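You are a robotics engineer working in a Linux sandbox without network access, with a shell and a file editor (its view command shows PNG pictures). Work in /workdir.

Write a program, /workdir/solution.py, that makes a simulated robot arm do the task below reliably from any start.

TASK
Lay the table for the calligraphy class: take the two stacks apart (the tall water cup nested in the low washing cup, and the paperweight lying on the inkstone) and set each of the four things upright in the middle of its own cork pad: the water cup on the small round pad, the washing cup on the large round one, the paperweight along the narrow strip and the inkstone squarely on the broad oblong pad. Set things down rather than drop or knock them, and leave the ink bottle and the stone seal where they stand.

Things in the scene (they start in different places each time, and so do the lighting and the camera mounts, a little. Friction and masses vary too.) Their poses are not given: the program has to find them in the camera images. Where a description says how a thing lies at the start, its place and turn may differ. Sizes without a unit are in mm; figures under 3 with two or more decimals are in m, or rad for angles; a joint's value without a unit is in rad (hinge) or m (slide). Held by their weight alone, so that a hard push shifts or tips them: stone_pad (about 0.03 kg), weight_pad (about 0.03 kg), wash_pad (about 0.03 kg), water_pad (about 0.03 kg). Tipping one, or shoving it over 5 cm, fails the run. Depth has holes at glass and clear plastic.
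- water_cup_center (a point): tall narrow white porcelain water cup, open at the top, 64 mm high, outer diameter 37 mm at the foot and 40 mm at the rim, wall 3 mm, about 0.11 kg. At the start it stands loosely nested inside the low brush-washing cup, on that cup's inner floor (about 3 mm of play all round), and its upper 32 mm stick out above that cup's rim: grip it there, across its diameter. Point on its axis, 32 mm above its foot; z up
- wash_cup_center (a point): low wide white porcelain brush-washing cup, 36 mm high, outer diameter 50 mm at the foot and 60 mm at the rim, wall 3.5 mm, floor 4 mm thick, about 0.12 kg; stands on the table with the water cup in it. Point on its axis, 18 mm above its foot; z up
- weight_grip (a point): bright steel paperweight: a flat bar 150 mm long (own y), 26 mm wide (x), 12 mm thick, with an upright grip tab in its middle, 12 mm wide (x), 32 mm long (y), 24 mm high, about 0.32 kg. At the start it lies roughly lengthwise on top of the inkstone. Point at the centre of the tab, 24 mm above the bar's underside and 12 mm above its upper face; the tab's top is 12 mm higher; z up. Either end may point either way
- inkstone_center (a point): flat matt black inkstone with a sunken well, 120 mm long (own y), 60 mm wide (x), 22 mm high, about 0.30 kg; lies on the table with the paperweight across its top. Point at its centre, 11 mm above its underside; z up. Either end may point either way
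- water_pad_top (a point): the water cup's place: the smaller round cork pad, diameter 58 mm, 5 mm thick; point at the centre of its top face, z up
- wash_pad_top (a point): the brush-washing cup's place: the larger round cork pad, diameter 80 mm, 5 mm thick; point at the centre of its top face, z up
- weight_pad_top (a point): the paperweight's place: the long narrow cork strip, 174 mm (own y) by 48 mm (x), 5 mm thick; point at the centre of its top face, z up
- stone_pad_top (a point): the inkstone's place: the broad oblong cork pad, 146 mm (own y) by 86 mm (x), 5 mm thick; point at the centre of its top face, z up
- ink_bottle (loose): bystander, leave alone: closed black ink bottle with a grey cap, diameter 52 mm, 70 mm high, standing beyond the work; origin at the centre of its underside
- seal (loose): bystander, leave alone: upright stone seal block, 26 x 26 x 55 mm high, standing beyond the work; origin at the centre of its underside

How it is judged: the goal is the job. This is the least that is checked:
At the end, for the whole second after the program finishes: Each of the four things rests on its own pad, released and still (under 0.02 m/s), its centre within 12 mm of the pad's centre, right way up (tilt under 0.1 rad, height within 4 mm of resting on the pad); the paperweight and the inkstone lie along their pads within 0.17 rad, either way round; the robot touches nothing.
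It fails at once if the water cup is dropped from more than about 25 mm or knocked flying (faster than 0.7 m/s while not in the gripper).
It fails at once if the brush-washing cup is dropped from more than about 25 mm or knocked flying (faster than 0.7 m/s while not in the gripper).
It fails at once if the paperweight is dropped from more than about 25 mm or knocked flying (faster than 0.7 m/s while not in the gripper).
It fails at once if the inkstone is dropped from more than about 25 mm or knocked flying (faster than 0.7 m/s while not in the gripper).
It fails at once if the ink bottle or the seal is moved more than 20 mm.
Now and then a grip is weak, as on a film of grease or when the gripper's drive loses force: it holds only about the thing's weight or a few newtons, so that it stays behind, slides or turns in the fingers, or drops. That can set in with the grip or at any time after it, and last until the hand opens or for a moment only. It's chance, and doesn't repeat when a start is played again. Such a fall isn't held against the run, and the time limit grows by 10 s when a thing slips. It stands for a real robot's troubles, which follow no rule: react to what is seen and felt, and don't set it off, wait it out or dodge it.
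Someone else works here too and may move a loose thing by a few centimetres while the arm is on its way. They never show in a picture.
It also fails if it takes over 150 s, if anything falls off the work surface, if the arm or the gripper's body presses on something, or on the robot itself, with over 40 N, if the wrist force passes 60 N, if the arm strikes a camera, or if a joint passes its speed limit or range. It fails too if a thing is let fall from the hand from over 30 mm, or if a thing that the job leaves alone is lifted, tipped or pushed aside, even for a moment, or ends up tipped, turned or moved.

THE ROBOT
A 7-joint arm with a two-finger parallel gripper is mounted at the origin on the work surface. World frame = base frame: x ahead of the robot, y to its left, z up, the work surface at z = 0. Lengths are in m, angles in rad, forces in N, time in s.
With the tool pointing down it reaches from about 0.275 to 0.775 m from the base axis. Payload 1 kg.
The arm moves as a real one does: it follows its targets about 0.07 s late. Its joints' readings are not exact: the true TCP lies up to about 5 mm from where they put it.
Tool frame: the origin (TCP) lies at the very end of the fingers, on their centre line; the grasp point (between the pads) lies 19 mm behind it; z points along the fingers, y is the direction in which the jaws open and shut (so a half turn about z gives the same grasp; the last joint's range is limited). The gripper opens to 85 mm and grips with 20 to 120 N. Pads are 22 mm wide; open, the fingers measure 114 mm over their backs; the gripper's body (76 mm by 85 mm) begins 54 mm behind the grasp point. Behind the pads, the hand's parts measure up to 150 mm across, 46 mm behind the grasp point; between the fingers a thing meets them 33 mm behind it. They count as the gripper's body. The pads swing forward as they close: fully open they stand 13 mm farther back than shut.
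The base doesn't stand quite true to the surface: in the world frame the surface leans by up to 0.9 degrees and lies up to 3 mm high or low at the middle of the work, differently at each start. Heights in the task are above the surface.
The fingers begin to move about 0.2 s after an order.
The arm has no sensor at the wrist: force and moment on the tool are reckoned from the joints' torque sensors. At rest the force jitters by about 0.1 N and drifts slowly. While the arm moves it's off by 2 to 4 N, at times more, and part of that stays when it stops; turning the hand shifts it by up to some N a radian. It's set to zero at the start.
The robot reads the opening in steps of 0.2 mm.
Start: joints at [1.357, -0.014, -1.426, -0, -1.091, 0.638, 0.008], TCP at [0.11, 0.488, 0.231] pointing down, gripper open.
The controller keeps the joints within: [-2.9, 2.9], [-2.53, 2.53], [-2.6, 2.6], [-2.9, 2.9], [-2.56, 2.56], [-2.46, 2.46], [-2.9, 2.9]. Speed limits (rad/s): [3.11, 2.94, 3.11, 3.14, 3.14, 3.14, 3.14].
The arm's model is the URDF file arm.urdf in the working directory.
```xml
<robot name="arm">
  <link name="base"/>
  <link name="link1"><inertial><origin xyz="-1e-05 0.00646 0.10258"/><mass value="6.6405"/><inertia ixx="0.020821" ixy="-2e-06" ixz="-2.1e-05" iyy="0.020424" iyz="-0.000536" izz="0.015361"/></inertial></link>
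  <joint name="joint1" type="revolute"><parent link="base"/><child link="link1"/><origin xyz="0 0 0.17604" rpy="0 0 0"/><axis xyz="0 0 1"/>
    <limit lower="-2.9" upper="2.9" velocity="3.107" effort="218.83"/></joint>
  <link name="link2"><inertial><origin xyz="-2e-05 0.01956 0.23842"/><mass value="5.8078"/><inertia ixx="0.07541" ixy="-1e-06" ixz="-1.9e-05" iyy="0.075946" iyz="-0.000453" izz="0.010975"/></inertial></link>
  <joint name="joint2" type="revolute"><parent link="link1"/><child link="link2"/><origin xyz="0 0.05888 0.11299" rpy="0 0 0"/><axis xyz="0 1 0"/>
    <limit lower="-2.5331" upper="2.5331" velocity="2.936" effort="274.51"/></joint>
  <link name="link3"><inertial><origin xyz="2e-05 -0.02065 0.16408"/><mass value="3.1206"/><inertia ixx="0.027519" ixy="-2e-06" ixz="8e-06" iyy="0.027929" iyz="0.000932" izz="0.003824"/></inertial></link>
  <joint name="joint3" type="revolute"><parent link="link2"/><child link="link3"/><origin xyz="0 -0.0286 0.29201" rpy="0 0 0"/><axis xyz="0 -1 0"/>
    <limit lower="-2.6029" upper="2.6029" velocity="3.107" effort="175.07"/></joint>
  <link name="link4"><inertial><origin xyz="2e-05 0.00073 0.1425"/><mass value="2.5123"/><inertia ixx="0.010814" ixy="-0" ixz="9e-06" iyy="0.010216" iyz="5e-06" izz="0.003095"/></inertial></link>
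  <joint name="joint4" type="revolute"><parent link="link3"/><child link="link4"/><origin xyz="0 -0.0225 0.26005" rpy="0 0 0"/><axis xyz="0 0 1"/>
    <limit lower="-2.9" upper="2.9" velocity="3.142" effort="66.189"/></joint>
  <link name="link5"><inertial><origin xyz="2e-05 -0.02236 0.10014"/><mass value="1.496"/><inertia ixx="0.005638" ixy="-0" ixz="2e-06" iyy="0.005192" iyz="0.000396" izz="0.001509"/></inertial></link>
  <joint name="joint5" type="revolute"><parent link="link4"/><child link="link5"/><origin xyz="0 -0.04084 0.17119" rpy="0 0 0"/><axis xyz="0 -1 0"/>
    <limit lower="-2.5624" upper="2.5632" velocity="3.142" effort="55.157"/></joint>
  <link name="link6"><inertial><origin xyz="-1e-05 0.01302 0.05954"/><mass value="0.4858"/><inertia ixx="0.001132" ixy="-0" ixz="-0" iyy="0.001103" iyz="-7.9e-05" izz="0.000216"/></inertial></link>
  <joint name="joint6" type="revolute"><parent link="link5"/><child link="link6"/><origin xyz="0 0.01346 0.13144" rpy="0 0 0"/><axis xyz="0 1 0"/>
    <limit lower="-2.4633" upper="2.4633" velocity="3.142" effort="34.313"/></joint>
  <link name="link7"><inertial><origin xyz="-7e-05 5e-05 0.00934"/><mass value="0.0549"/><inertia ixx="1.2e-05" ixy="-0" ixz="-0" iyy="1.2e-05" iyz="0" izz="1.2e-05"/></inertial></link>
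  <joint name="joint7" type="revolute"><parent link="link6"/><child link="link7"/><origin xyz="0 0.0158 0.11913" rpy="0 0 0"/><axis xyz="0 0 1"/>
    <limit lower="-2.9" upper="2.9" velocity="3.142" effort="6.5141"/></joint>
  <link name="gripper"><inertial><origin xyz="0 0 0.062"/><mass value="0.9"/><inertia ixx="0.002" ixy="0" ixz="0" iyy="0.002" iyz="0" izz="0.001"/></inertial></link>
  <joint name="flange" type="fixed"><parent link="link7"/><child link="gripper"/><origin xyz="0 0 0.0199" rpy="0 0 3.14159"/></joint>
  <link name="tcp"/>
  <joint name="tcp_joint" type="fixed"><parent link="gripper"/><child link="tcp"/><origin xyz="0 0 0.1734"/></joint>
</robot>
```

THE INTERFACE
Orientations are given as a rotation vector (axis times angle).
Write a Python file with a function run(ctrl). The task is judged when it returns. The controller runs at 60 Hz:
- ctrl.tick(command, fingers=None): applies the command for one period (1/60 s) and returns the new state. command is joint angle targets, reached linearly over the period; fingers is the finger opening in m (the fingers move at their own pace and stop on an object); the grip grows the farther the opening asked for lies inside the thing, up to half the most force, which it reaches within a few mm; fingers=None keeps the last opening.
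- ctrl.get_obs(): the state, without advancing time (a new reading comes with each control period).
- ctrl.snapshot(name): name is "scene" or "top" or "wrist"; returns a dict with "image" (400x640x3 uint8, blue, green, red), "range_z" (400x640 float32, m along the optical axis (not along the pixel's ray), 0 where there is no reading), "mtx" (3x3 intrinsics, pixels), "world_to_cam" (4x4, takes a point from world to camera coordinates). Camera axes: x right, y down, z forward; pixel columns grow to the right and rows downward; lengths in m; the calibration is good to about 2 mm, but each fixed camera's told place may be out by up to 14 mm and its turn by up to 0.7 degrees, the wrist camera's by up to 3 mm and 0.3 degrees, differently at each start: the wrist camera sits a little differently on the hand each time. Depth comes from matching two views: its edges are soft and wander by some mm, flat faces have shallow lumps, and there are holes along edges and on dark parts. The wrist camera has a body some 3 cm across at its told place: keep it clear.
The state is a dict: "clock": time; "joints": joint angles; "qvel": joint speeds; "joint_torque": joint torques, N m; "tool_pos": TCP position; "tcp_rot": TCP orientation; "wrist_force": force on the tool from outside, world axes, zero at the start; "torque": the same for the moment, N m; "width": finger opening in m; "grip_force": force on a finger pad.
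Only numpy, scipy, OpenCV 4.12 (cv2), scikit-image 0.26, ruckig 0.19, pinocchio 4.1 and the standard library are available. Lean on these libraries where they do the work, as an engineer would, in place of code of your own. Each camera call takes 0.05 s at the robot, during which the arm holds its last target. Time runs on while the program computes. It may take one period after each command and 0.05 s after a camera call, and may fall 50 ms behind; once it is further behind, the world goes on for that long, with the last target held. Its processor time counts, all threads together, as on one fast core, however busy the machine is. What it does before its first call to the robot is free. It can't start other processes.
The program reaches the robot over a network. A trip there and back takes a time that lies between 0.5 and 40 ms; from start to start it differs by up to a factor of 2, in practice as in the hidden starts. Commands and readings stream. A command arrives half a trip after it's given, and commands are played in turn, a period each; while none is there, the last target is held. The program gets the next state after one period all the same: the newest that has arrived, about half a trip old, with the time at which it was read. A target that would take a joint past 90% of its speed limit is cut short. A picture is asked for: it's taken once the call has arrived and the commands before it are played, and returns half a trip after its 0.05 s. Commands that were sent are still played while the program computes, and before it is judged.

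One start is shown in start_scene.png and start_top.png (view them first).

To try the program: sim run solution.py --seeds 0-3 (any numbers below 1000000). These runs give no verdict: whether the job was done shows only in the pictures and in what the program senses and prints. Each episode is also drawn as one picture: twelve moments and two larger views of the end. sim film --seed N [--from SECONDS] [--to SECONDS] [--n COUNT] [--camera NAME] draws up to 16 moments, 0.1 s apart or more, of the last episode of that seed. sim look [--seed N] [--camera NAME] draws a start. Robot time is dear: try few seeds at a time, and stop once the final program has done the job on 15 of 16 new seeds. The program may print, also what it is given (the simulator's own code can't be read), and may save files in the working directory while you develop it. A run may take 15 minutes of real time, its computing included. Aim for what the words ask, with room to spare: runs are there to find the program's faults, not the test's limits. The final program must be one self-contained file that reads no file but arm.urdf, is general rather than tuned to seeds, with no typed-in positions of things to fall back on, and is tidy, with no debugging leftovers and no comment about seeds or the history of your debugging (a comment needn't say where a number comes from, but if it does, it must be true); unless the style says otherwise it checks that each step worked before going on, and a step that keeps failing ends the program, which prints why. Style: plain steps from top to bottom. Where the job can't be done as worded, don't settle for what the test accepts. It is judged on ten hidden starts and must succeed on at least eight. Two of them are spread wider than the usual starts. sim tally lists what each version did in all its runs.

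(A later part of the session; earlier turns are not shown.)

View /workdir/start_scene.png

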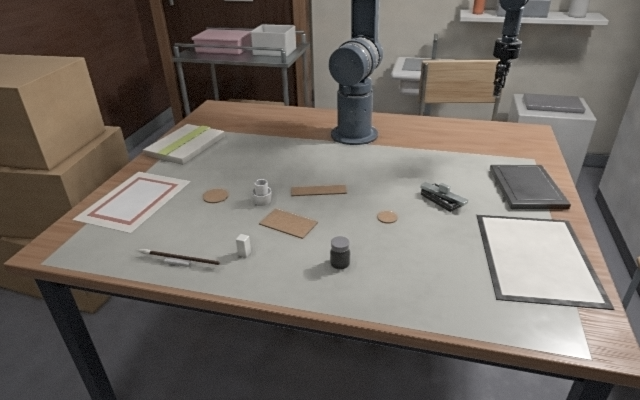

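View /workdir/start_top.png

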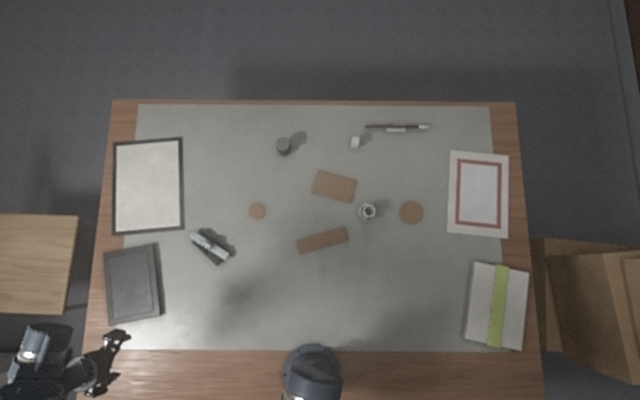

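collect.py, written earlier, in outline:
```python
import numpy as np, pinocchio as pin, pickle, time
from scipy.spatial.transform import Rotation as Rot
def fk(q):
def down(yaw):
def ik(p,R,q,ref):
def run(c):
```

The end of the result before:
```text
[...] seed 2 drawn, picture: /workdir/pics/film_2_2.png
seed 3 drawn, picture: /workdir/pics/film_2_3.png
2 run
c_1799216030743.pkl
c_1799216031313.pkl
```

```bash
cd /workdir; cat > v.py <<'E'
import pickle,glob,cv2,numpy as np,sys
def cloud(s):
    z=s['range_z'];K=s['mtx'];v,u=np.mgrid[:400,:640]
    P=np.dstack([(u-K[0,2])/K[0,0]*z,(v-K[1,2])/K[1,1]*z,z]);T=np.linalg.inv(s['world_to_cam'])
    return P@T[:3,:3].T+T[:3,3]
def hv(s):
    h=cloud(s)[...,2];c=cv2.applyColorMap(np.clip((h+.015)/.09*255,0,255).astype(np.uint8),cv2.COLORMAP_TURBO);c[s['range_z']==0]=0;return c
if __name__=='__main__':
  for k,f in enumerate(sorted(glob.glob('data/c_*'))):
    S=pickle.load(open(f,'rb'))
    idx=[0,1,4,6,8,9,11,12]
    r=[np.hstack([S[i]['image'],hv(S[i])]) for i in idx]
    cv2.imwrite(f'm{k}.png',np.hstack([np.vstack(r[:4]),np.vstack(r[4:])]))
E
python3 v.py
```

View /workdir/m0.png

View /workdir/m1.png

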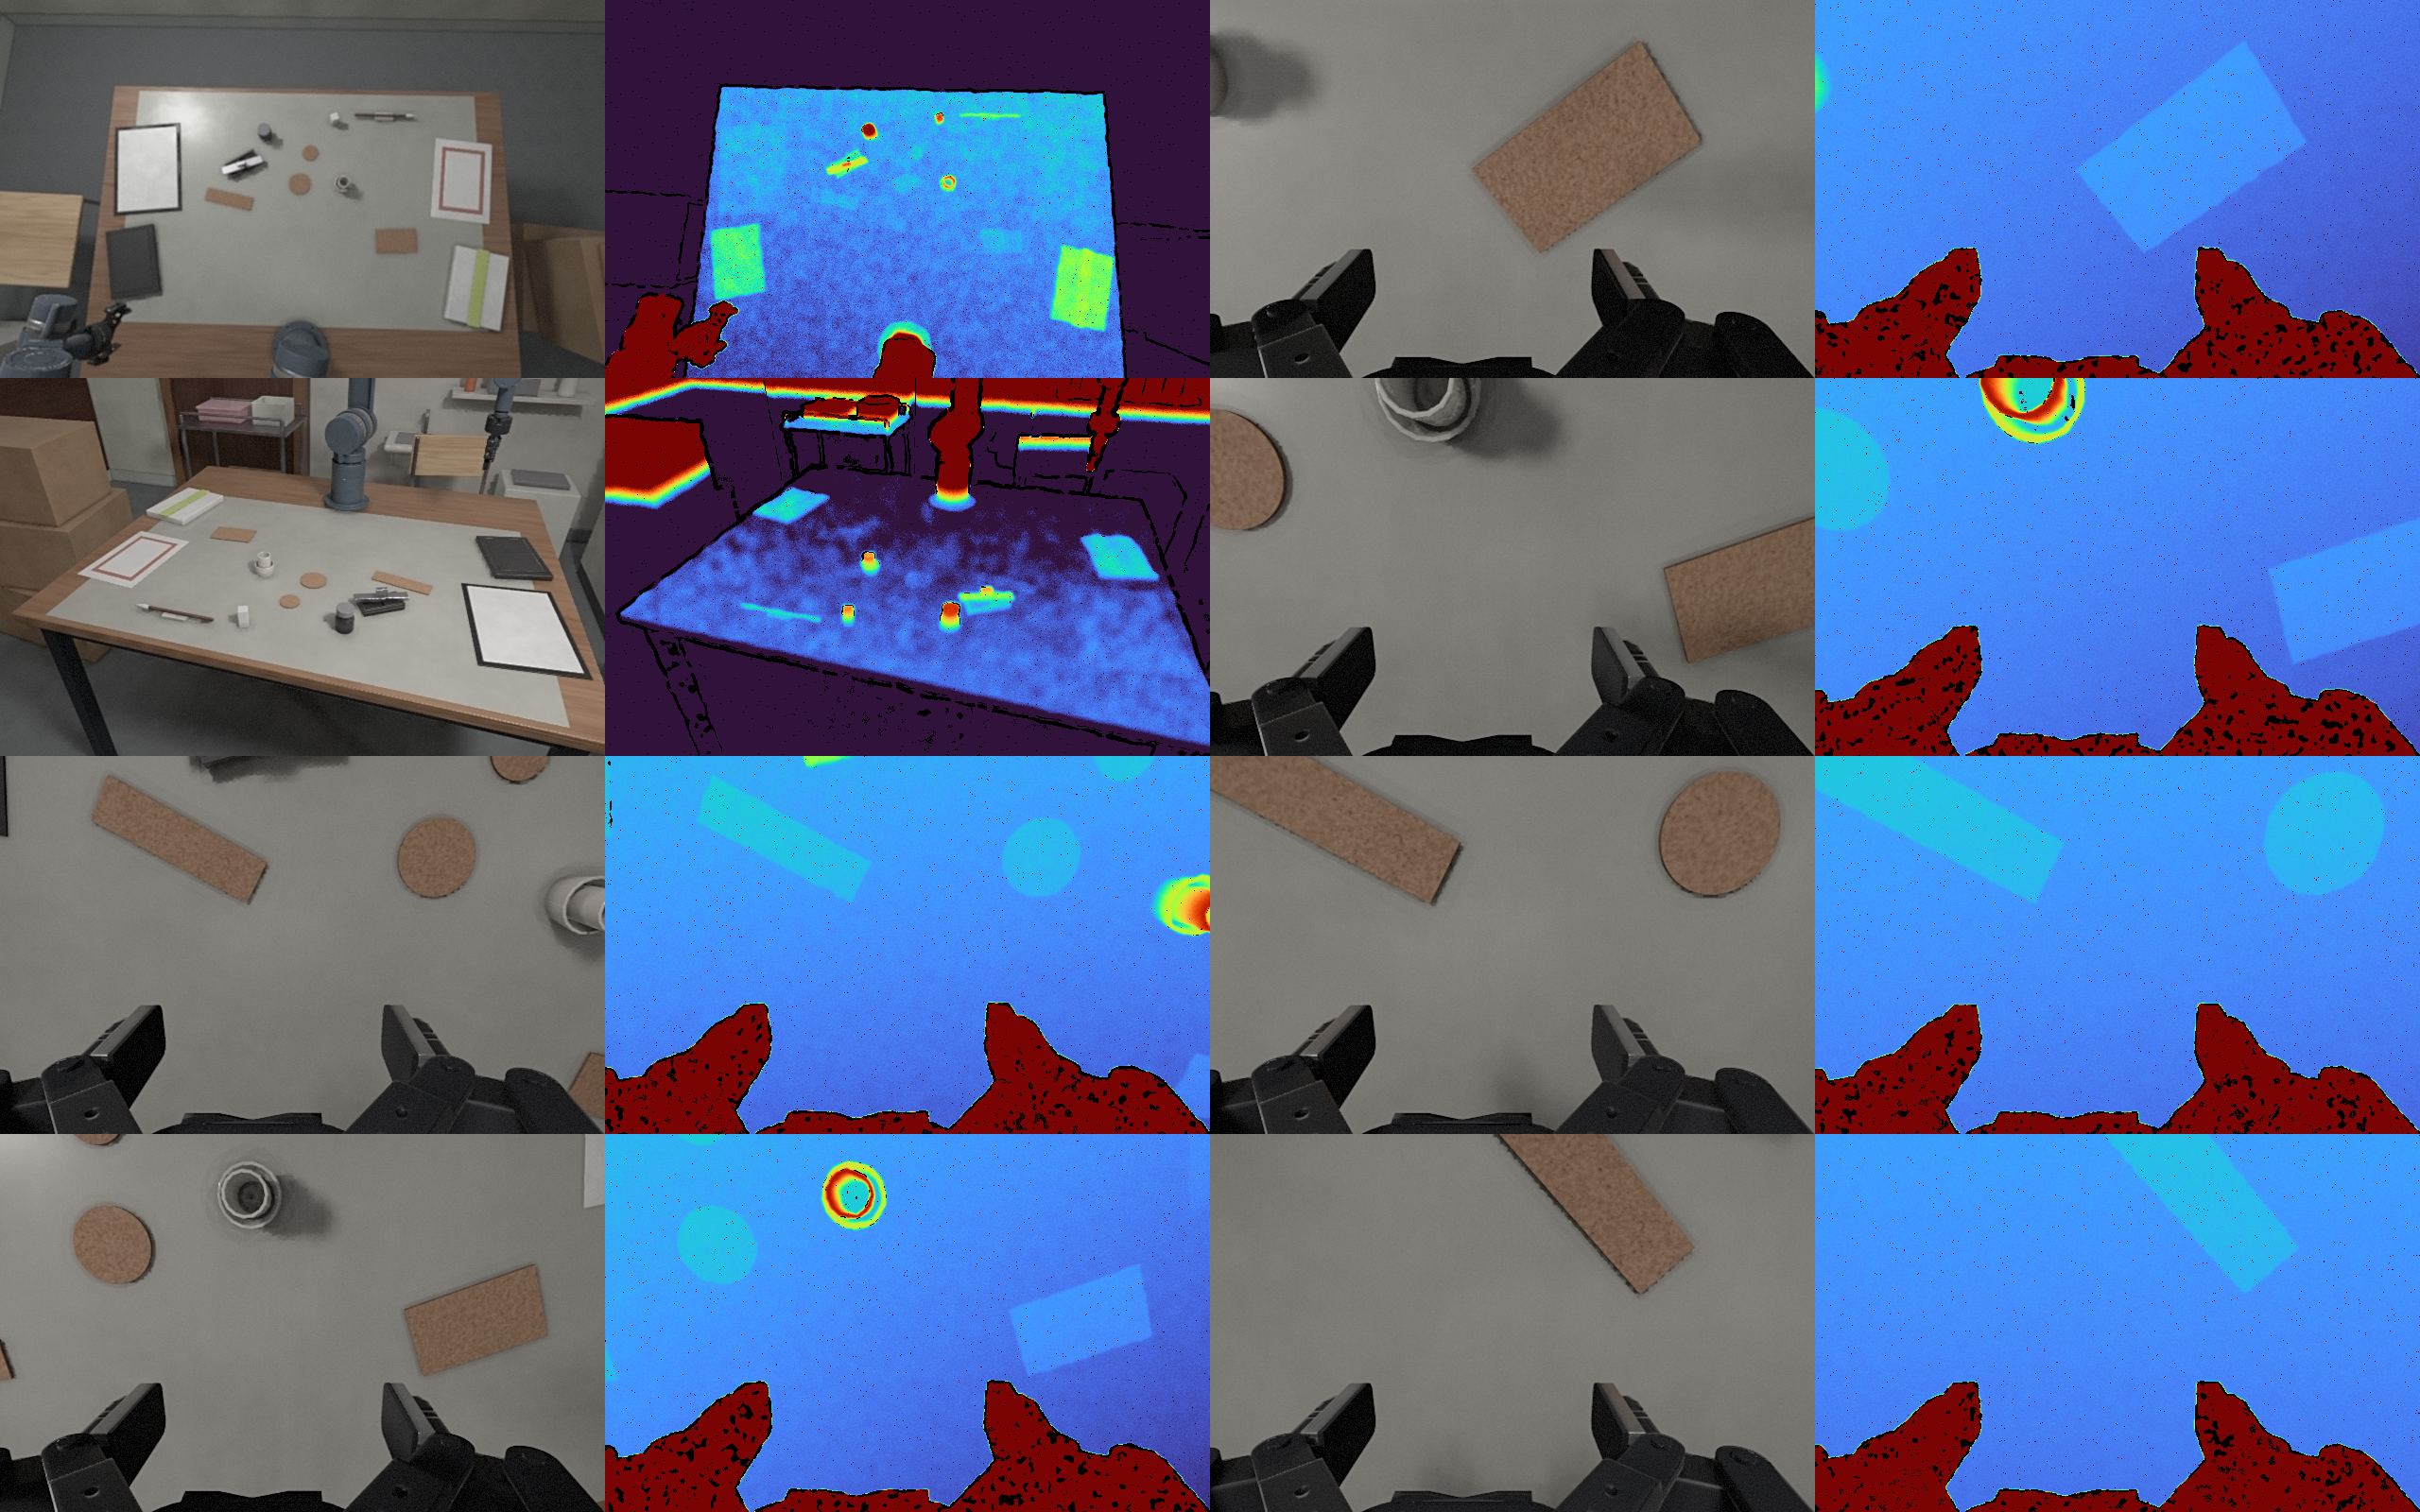

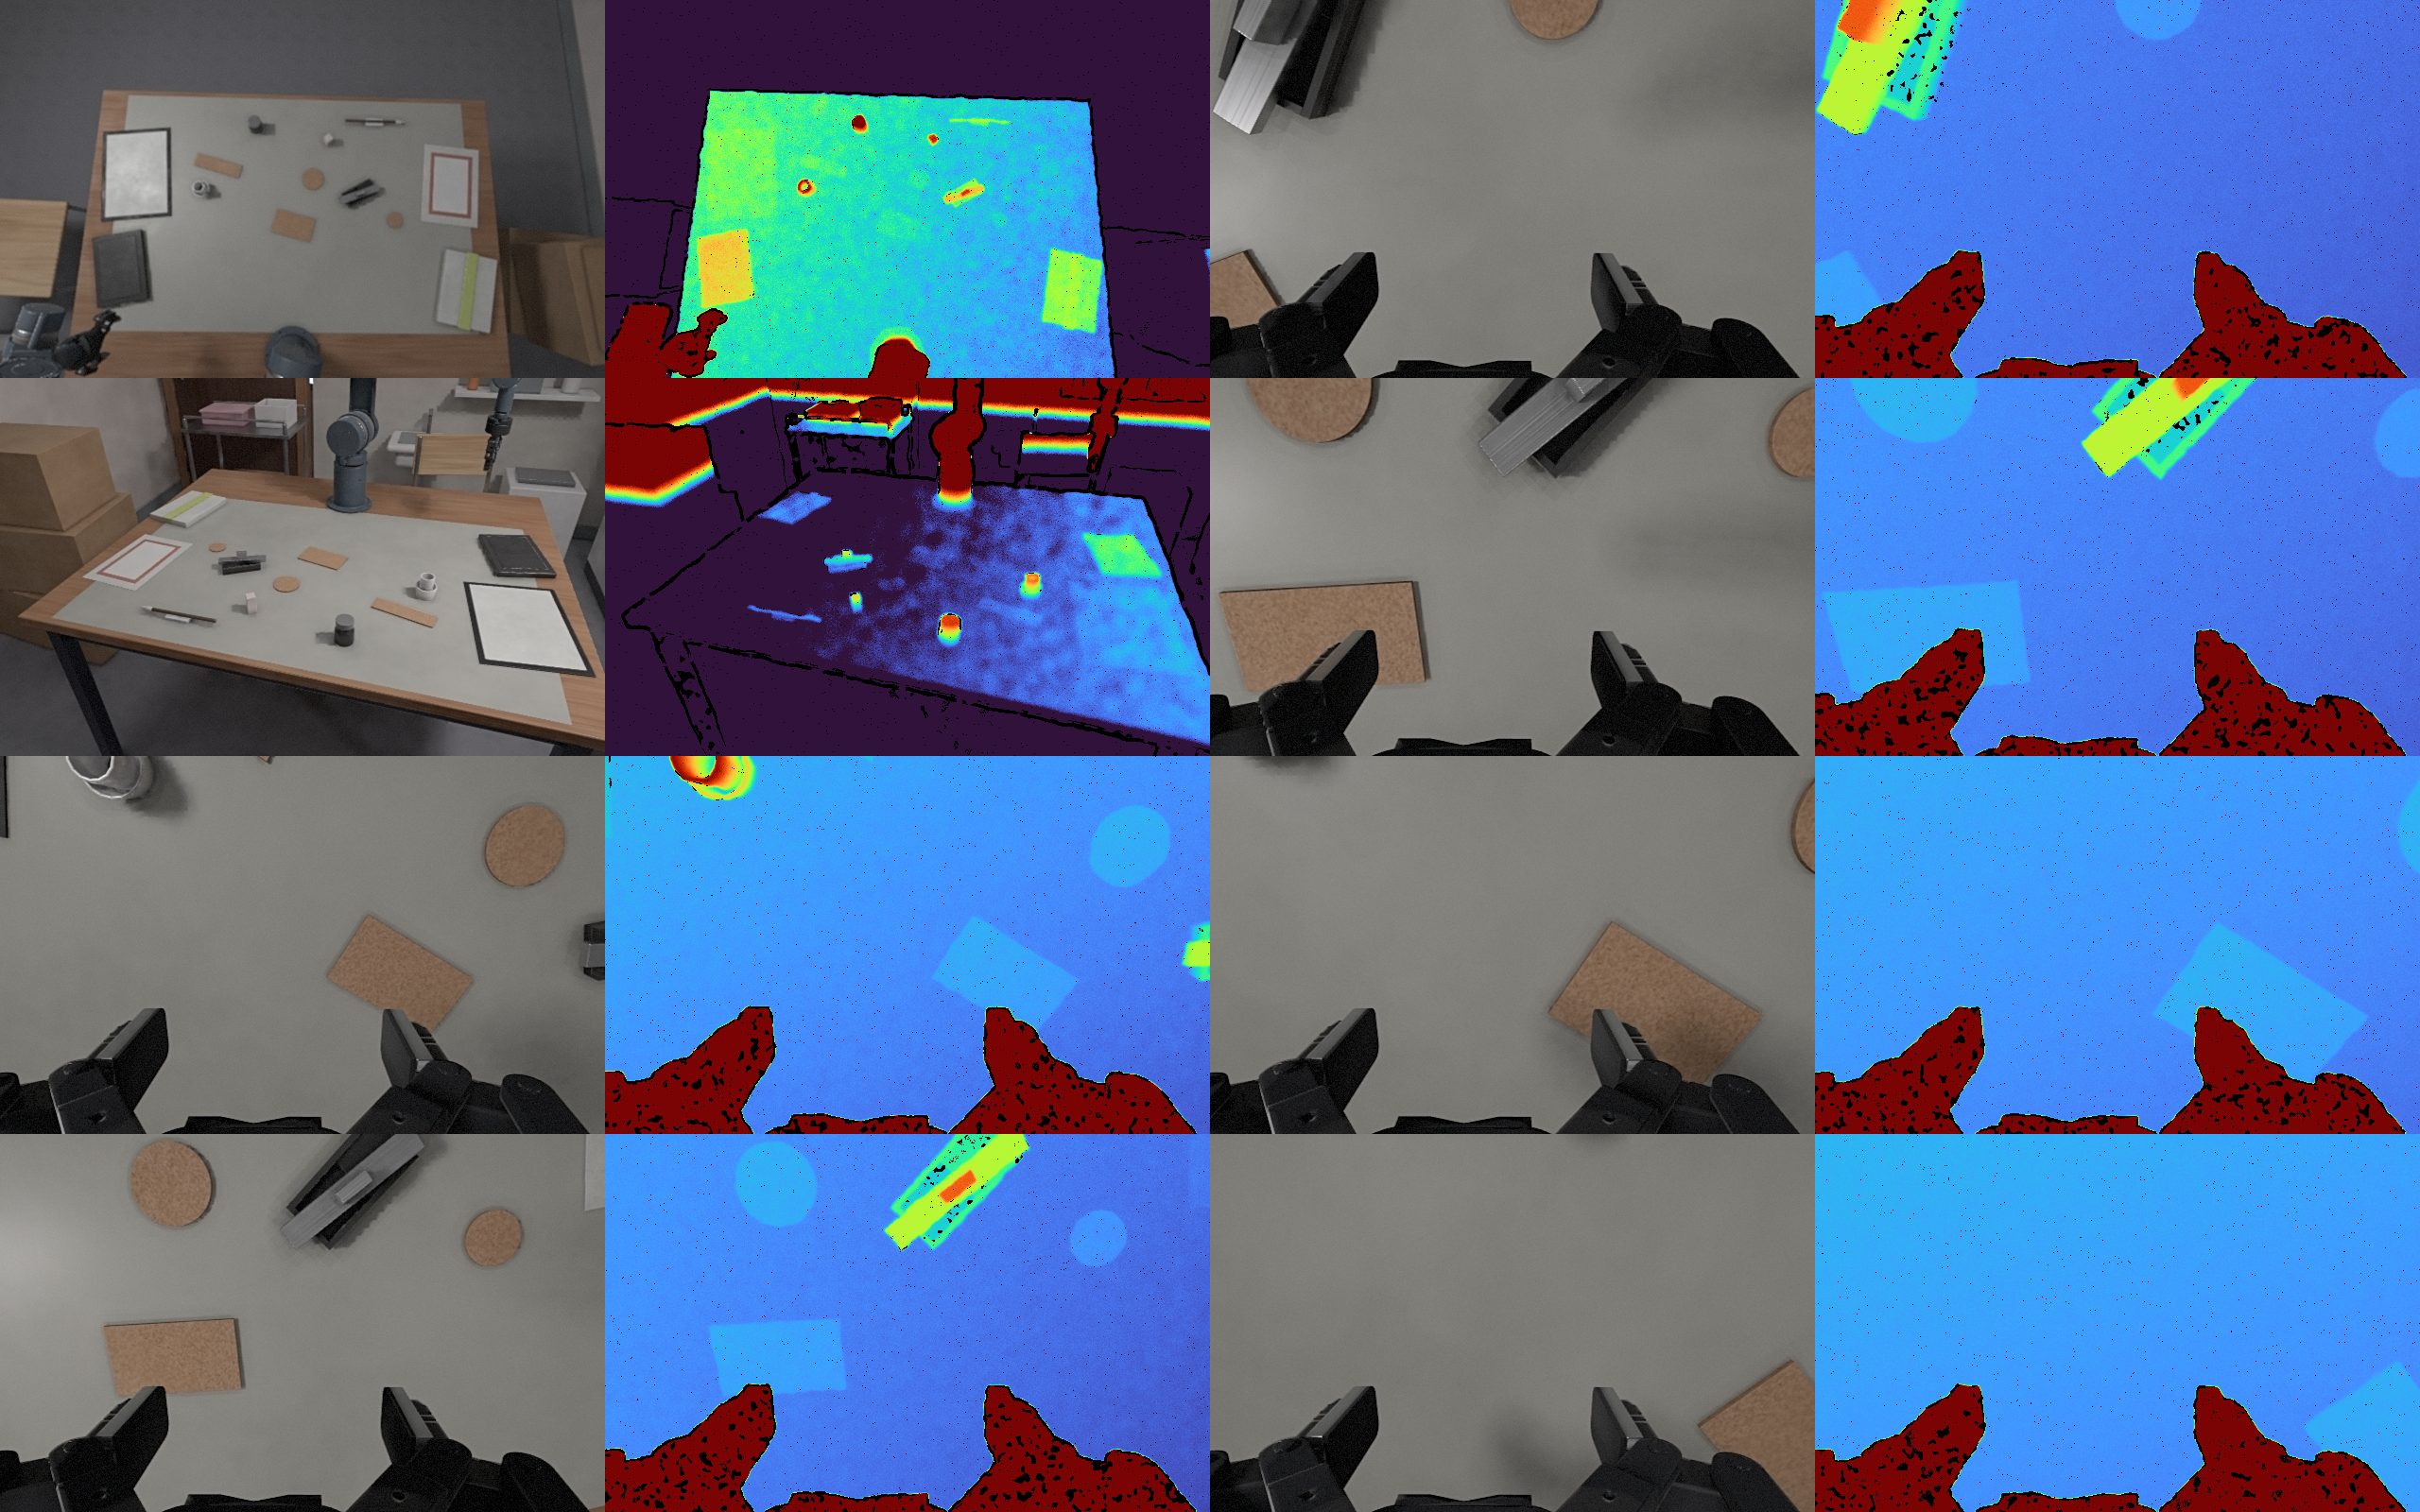

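```bash
cd /workdir; cat > a.py <<'E'
from v import *
from scipy.spatial.transform import Rotation as Rot
import collect as C
np.set_printoptions(precision=2,suppress=True,linewidth=150)
ims=[]
for f in sorted(glob.glob('data/c_*')):
    S=pickle.load(open(f,'rb'))
    for s in S[2:6]+S[-4:]:
        o=s['obs'];R=Rot.from_rotvec(o['tcp_rot']).as_matrix()
        P=((cloud(s)-o['tool_pos'])@R)[s['range_z']>0]*1000
        w=o['width']*1000
        Q=P[(P[:,2]<5)&(P[:,2]>-45)&(abs(P[:,0])<20)]
        out=[]
        for sg in(1,-1):
            A=Q[Q[:,1]*sg>0] if w>5 else Q
            A=A[(A[:,0]>6)]
            zt=np.percentile(A[:,2],99)
            B=A[(A[:,2]>zt-15)&(A[:,2]<zt-4)]
            out+=[zt,np.percentile(B[:,0],80),*np.percentile(B[:,1],[3,50,97])]
        print(round(w),np.array(out))
    ims.append(np.hstack([s['image'] for s in S[-4:-1]]))
    for s in S[3:13]:
        P=cloud(s)[20:250:4,::4].reshape(-1,3);P=P[abs(P[:,2])<.02]
        A=np.c_[P[:,:2],np.ones(len(P))];m=np.ones(len(P),bool)
        for t in(.004,.002,.0015,.0015):
            c=np.linalg.lstsq(A[m],P[m,2],rcond=None)[0];m=abs(A@c-P[:,2])<t
        print(c*1000,(A@c-P[:,2])[m].std()*1000, c@[.5,0,1]*1000)
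cv2.imwrite('m.png',np.vstack(ims))
q0=np.array([1.357,-0.014,-1.426,0,-1.091,0.638,0.008])
for z in(0,.12,.25,.35):
  for r in(.28,.35,.5,.65,.72,.77):
    q=C.ik(np.array([0,r,z]),C.down(np.pi/2),q0,q0);print(z,r,q,np.linalg.norm(C.fk(q).translation-[0,r,z]).round(4))
E
python3 a.py
```

View /workdir/m.png

```text
85 [-17.41  10.32  42.69  46.18  54.99 -17.51  10.35 -54.63 -44.29 -42.45]
85 [-16.6   10.41  42.88  46.27  54.95 -17.65  10.39 -54.76 -44.29 -42.07]
85 [-16.84  10.34  42.65  46.02  54.8  -17.39  10.35 -54.9  -44.41 -42.33]
85 [-17.29  10.34  42.56  46.23  54.91 -16.99  10.29 -54.78 -44.71 -42.36]
0 [ -5.69  10.38 -11.89   0.78  11.85  -5.69  10.38 -11.89   0.78  11.85]
85 [-17.26  10.4   42.49  46.41  55.09 -17.19  10.35 -54.49 -44.23 -42.12]
40 [ -7.17  10.48  20.18  25.26  32.47  -6.64  10.44 -32.11 -23.45 -19.7 ]
85 [-17.07  10.36  42.38  46.37  54.82 -17.36  10.36 -54.88 -44.54 -42.07]
[18.64 11.96 -9.36] 0.6846644489669511 -0.03891074909888326
[20.65 10.48 -9.53] 0.687678162966029 0.79378136349763
[22.5   8.35 -9.49] 0.6906629630117666 1.7559911817663938
[22.87  5.89 -9.44] 0.6927472037579322 1.9962499819253294
[23.75  2.92 -9.66] 0.6908377994017724 2.2115384332413064
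[23.29  3.46 -9.61] 0.6341100433766748 2.0367334448854746
[22.58  6.13 -9.32] 0.6365610373247973 1.9726696196799998
[21.96  8.57 -9.46] 0.6318583799764417 1.5190744504970117
[ 22.09  10.94 -10.32] 0.6414834165554574 0.7272049290802819
[18.58 11.92 -9.57] 0.627947634931506 -0.28299008182608787
85 [-16.78   7.72  43.16  45.92  49.77 -17.61   8.09 -49.85 -44.94 -42.47]
85 [-17.59   7.78  43.12  45.82  49.84 -15.72   8.24 -49.9  -45.46 -42.29]
85 [-16.95   7.88  43.12  45.7   49.61 -16.86   8.03 -49.19 -45.07 -42.39]
85 [-16.38   7.69  43.1   45.83  49.64 -17.18   8.05 -49.42 -44.87 -42.39]
0 [-4.62  8.03 -5.71  0.45  6.29 -4.62  8.03 -5.71  0.45  6.29]
85 [-16.74   7.72  42.99  45.66  49.44 -16.09   7.97 -49.06 -44.64 -42.09]
40 [ -5.84   8.02  20.56  23.47  26.79  -5.76   7.99 -26.53 -22.35 -19.65]
85 [-17.08   7.78  42.79  45.69  49.29 -16.49   8.   -49.05 -44.84 -42.18]
[10.11 14.89 -4.76] 0.688169476106913 0.30014805352794693
[10.82 12.29 -4.89] 0.6845543798992959 0.5212109041700047
[11.38  9.75 -4.81] 0.6917144007429414 0.8799573241638535
[11.05  7.07 -5.22] 0.6849633747409947 0.3085828535466283
[ 9.3   5.04 -4.65] 0.6927314565625368 -0.0011282241129950688
[ 9.6   4.92 -4.55] 0.6354714680999956 0.24724161151058222
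[11.14  7.15 -4.67] 0.6366983275579494 0.8973700567009076
[11.23  9.73 -4.45] 0.6339071660057398 1.1695325814383124
[11.15 12.4  -4.49] 0.6296849741178255 1.0840091660089612
[10.2  14.97 -4.54] 0.6328858241419996 0.5593310555356582
0 0.28 [ 1.58 -0.55 -2.34  0.   -1.26  0.09  0.01] 0.0
0 0.35 [ 1.58 -0.3  -2.17  0.   -1.09  0.18  0.01] 0.0
0 0.5 [ 1.58  0.17 -1.73 -0.   -0.91  0.33  0.01] 0.0
0 0.65 [ 1.58  0.59 -1.23  0.   -0.77  0.55  0.01] 0.0
0 0.72 [ 1.58  0.81 -0.95 -0.   -0.68  0.71  0.01] 0.0
0 0.77 [ 1.58  0.98 -0.72 -0.   -0.58  0.86  0.  ] 0.0
0.12 0.28 [ 1.58 -0.68 -2.15 -0.   -1.4   0.27  0.01] 0.0
0.12 0.35 [ 1.58 -0.44 -2.   -0.   -1.24  0.33  0.01] 0.0
0.12 0.5 [ 1.58  0.03 -1.61  0.   -1.02  0.48  0.01] 0.0
0.12 0.65 [ 1.58  0.48 -1.13  0.   -0.84  0.7   0.01] 0.0
0.12 0.72 [ 1.58  0.7  -0.85 -0.   -0.72  0.86  0.01] 0.0
0.12 0.77 [ 1.58  0.89 -0.62  0.   -0.6   1.04  0.  ] 0.0
0.25 0.28 [ 1.58 -0.68 -1.86 -0.   -1.46  0.5   0.01] 0.0
0.25 0.35 [ 1.58 -0.46 -1.74 -0.   -1.33  0.54  0.01] 0.0
0.25 0.5 [ 1.58 -0.02 -1.39  0.   -1.1   0.67  0.01] 0.0
0.25 0.65 [ 1.58  0.44 -0.93  0.   -0.86  0.92  0.01] 0.0
0.25 0.72 [ 1.58  0.68 -0.65  0.   -0.69  1.12  0.01] 0.0
0.25 0.77 [ 1.58  0.89 -0.4  -0.   -0.5   1.35  0.  ] 0.0
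0.35 0.28 [ 1.58 -0.6  -1.6   0.   -1.47  0.68  0.01] 0.0
0.35 0.35 [ 1.58 -0.41 -1.48 -0.   -1.35  0.72  0.01] 0.0
0.35 0.5 [ 1.58  0.01 -1.16  0.   -1.11  0.86  0.01] 0.0
0.35 0.65 [ 1.58  0.47 -0.71  0.   -0.81  1.16  0.01] 0.0
0.35 0.72 [ 1.58  0.73 -0.42 -0.   -0.56  1.43  0.01] 0.0
0.35 0.77 [ 1.58  1.13  0.01 -0.    0.03  2.05  0.  ] 0.0011
```

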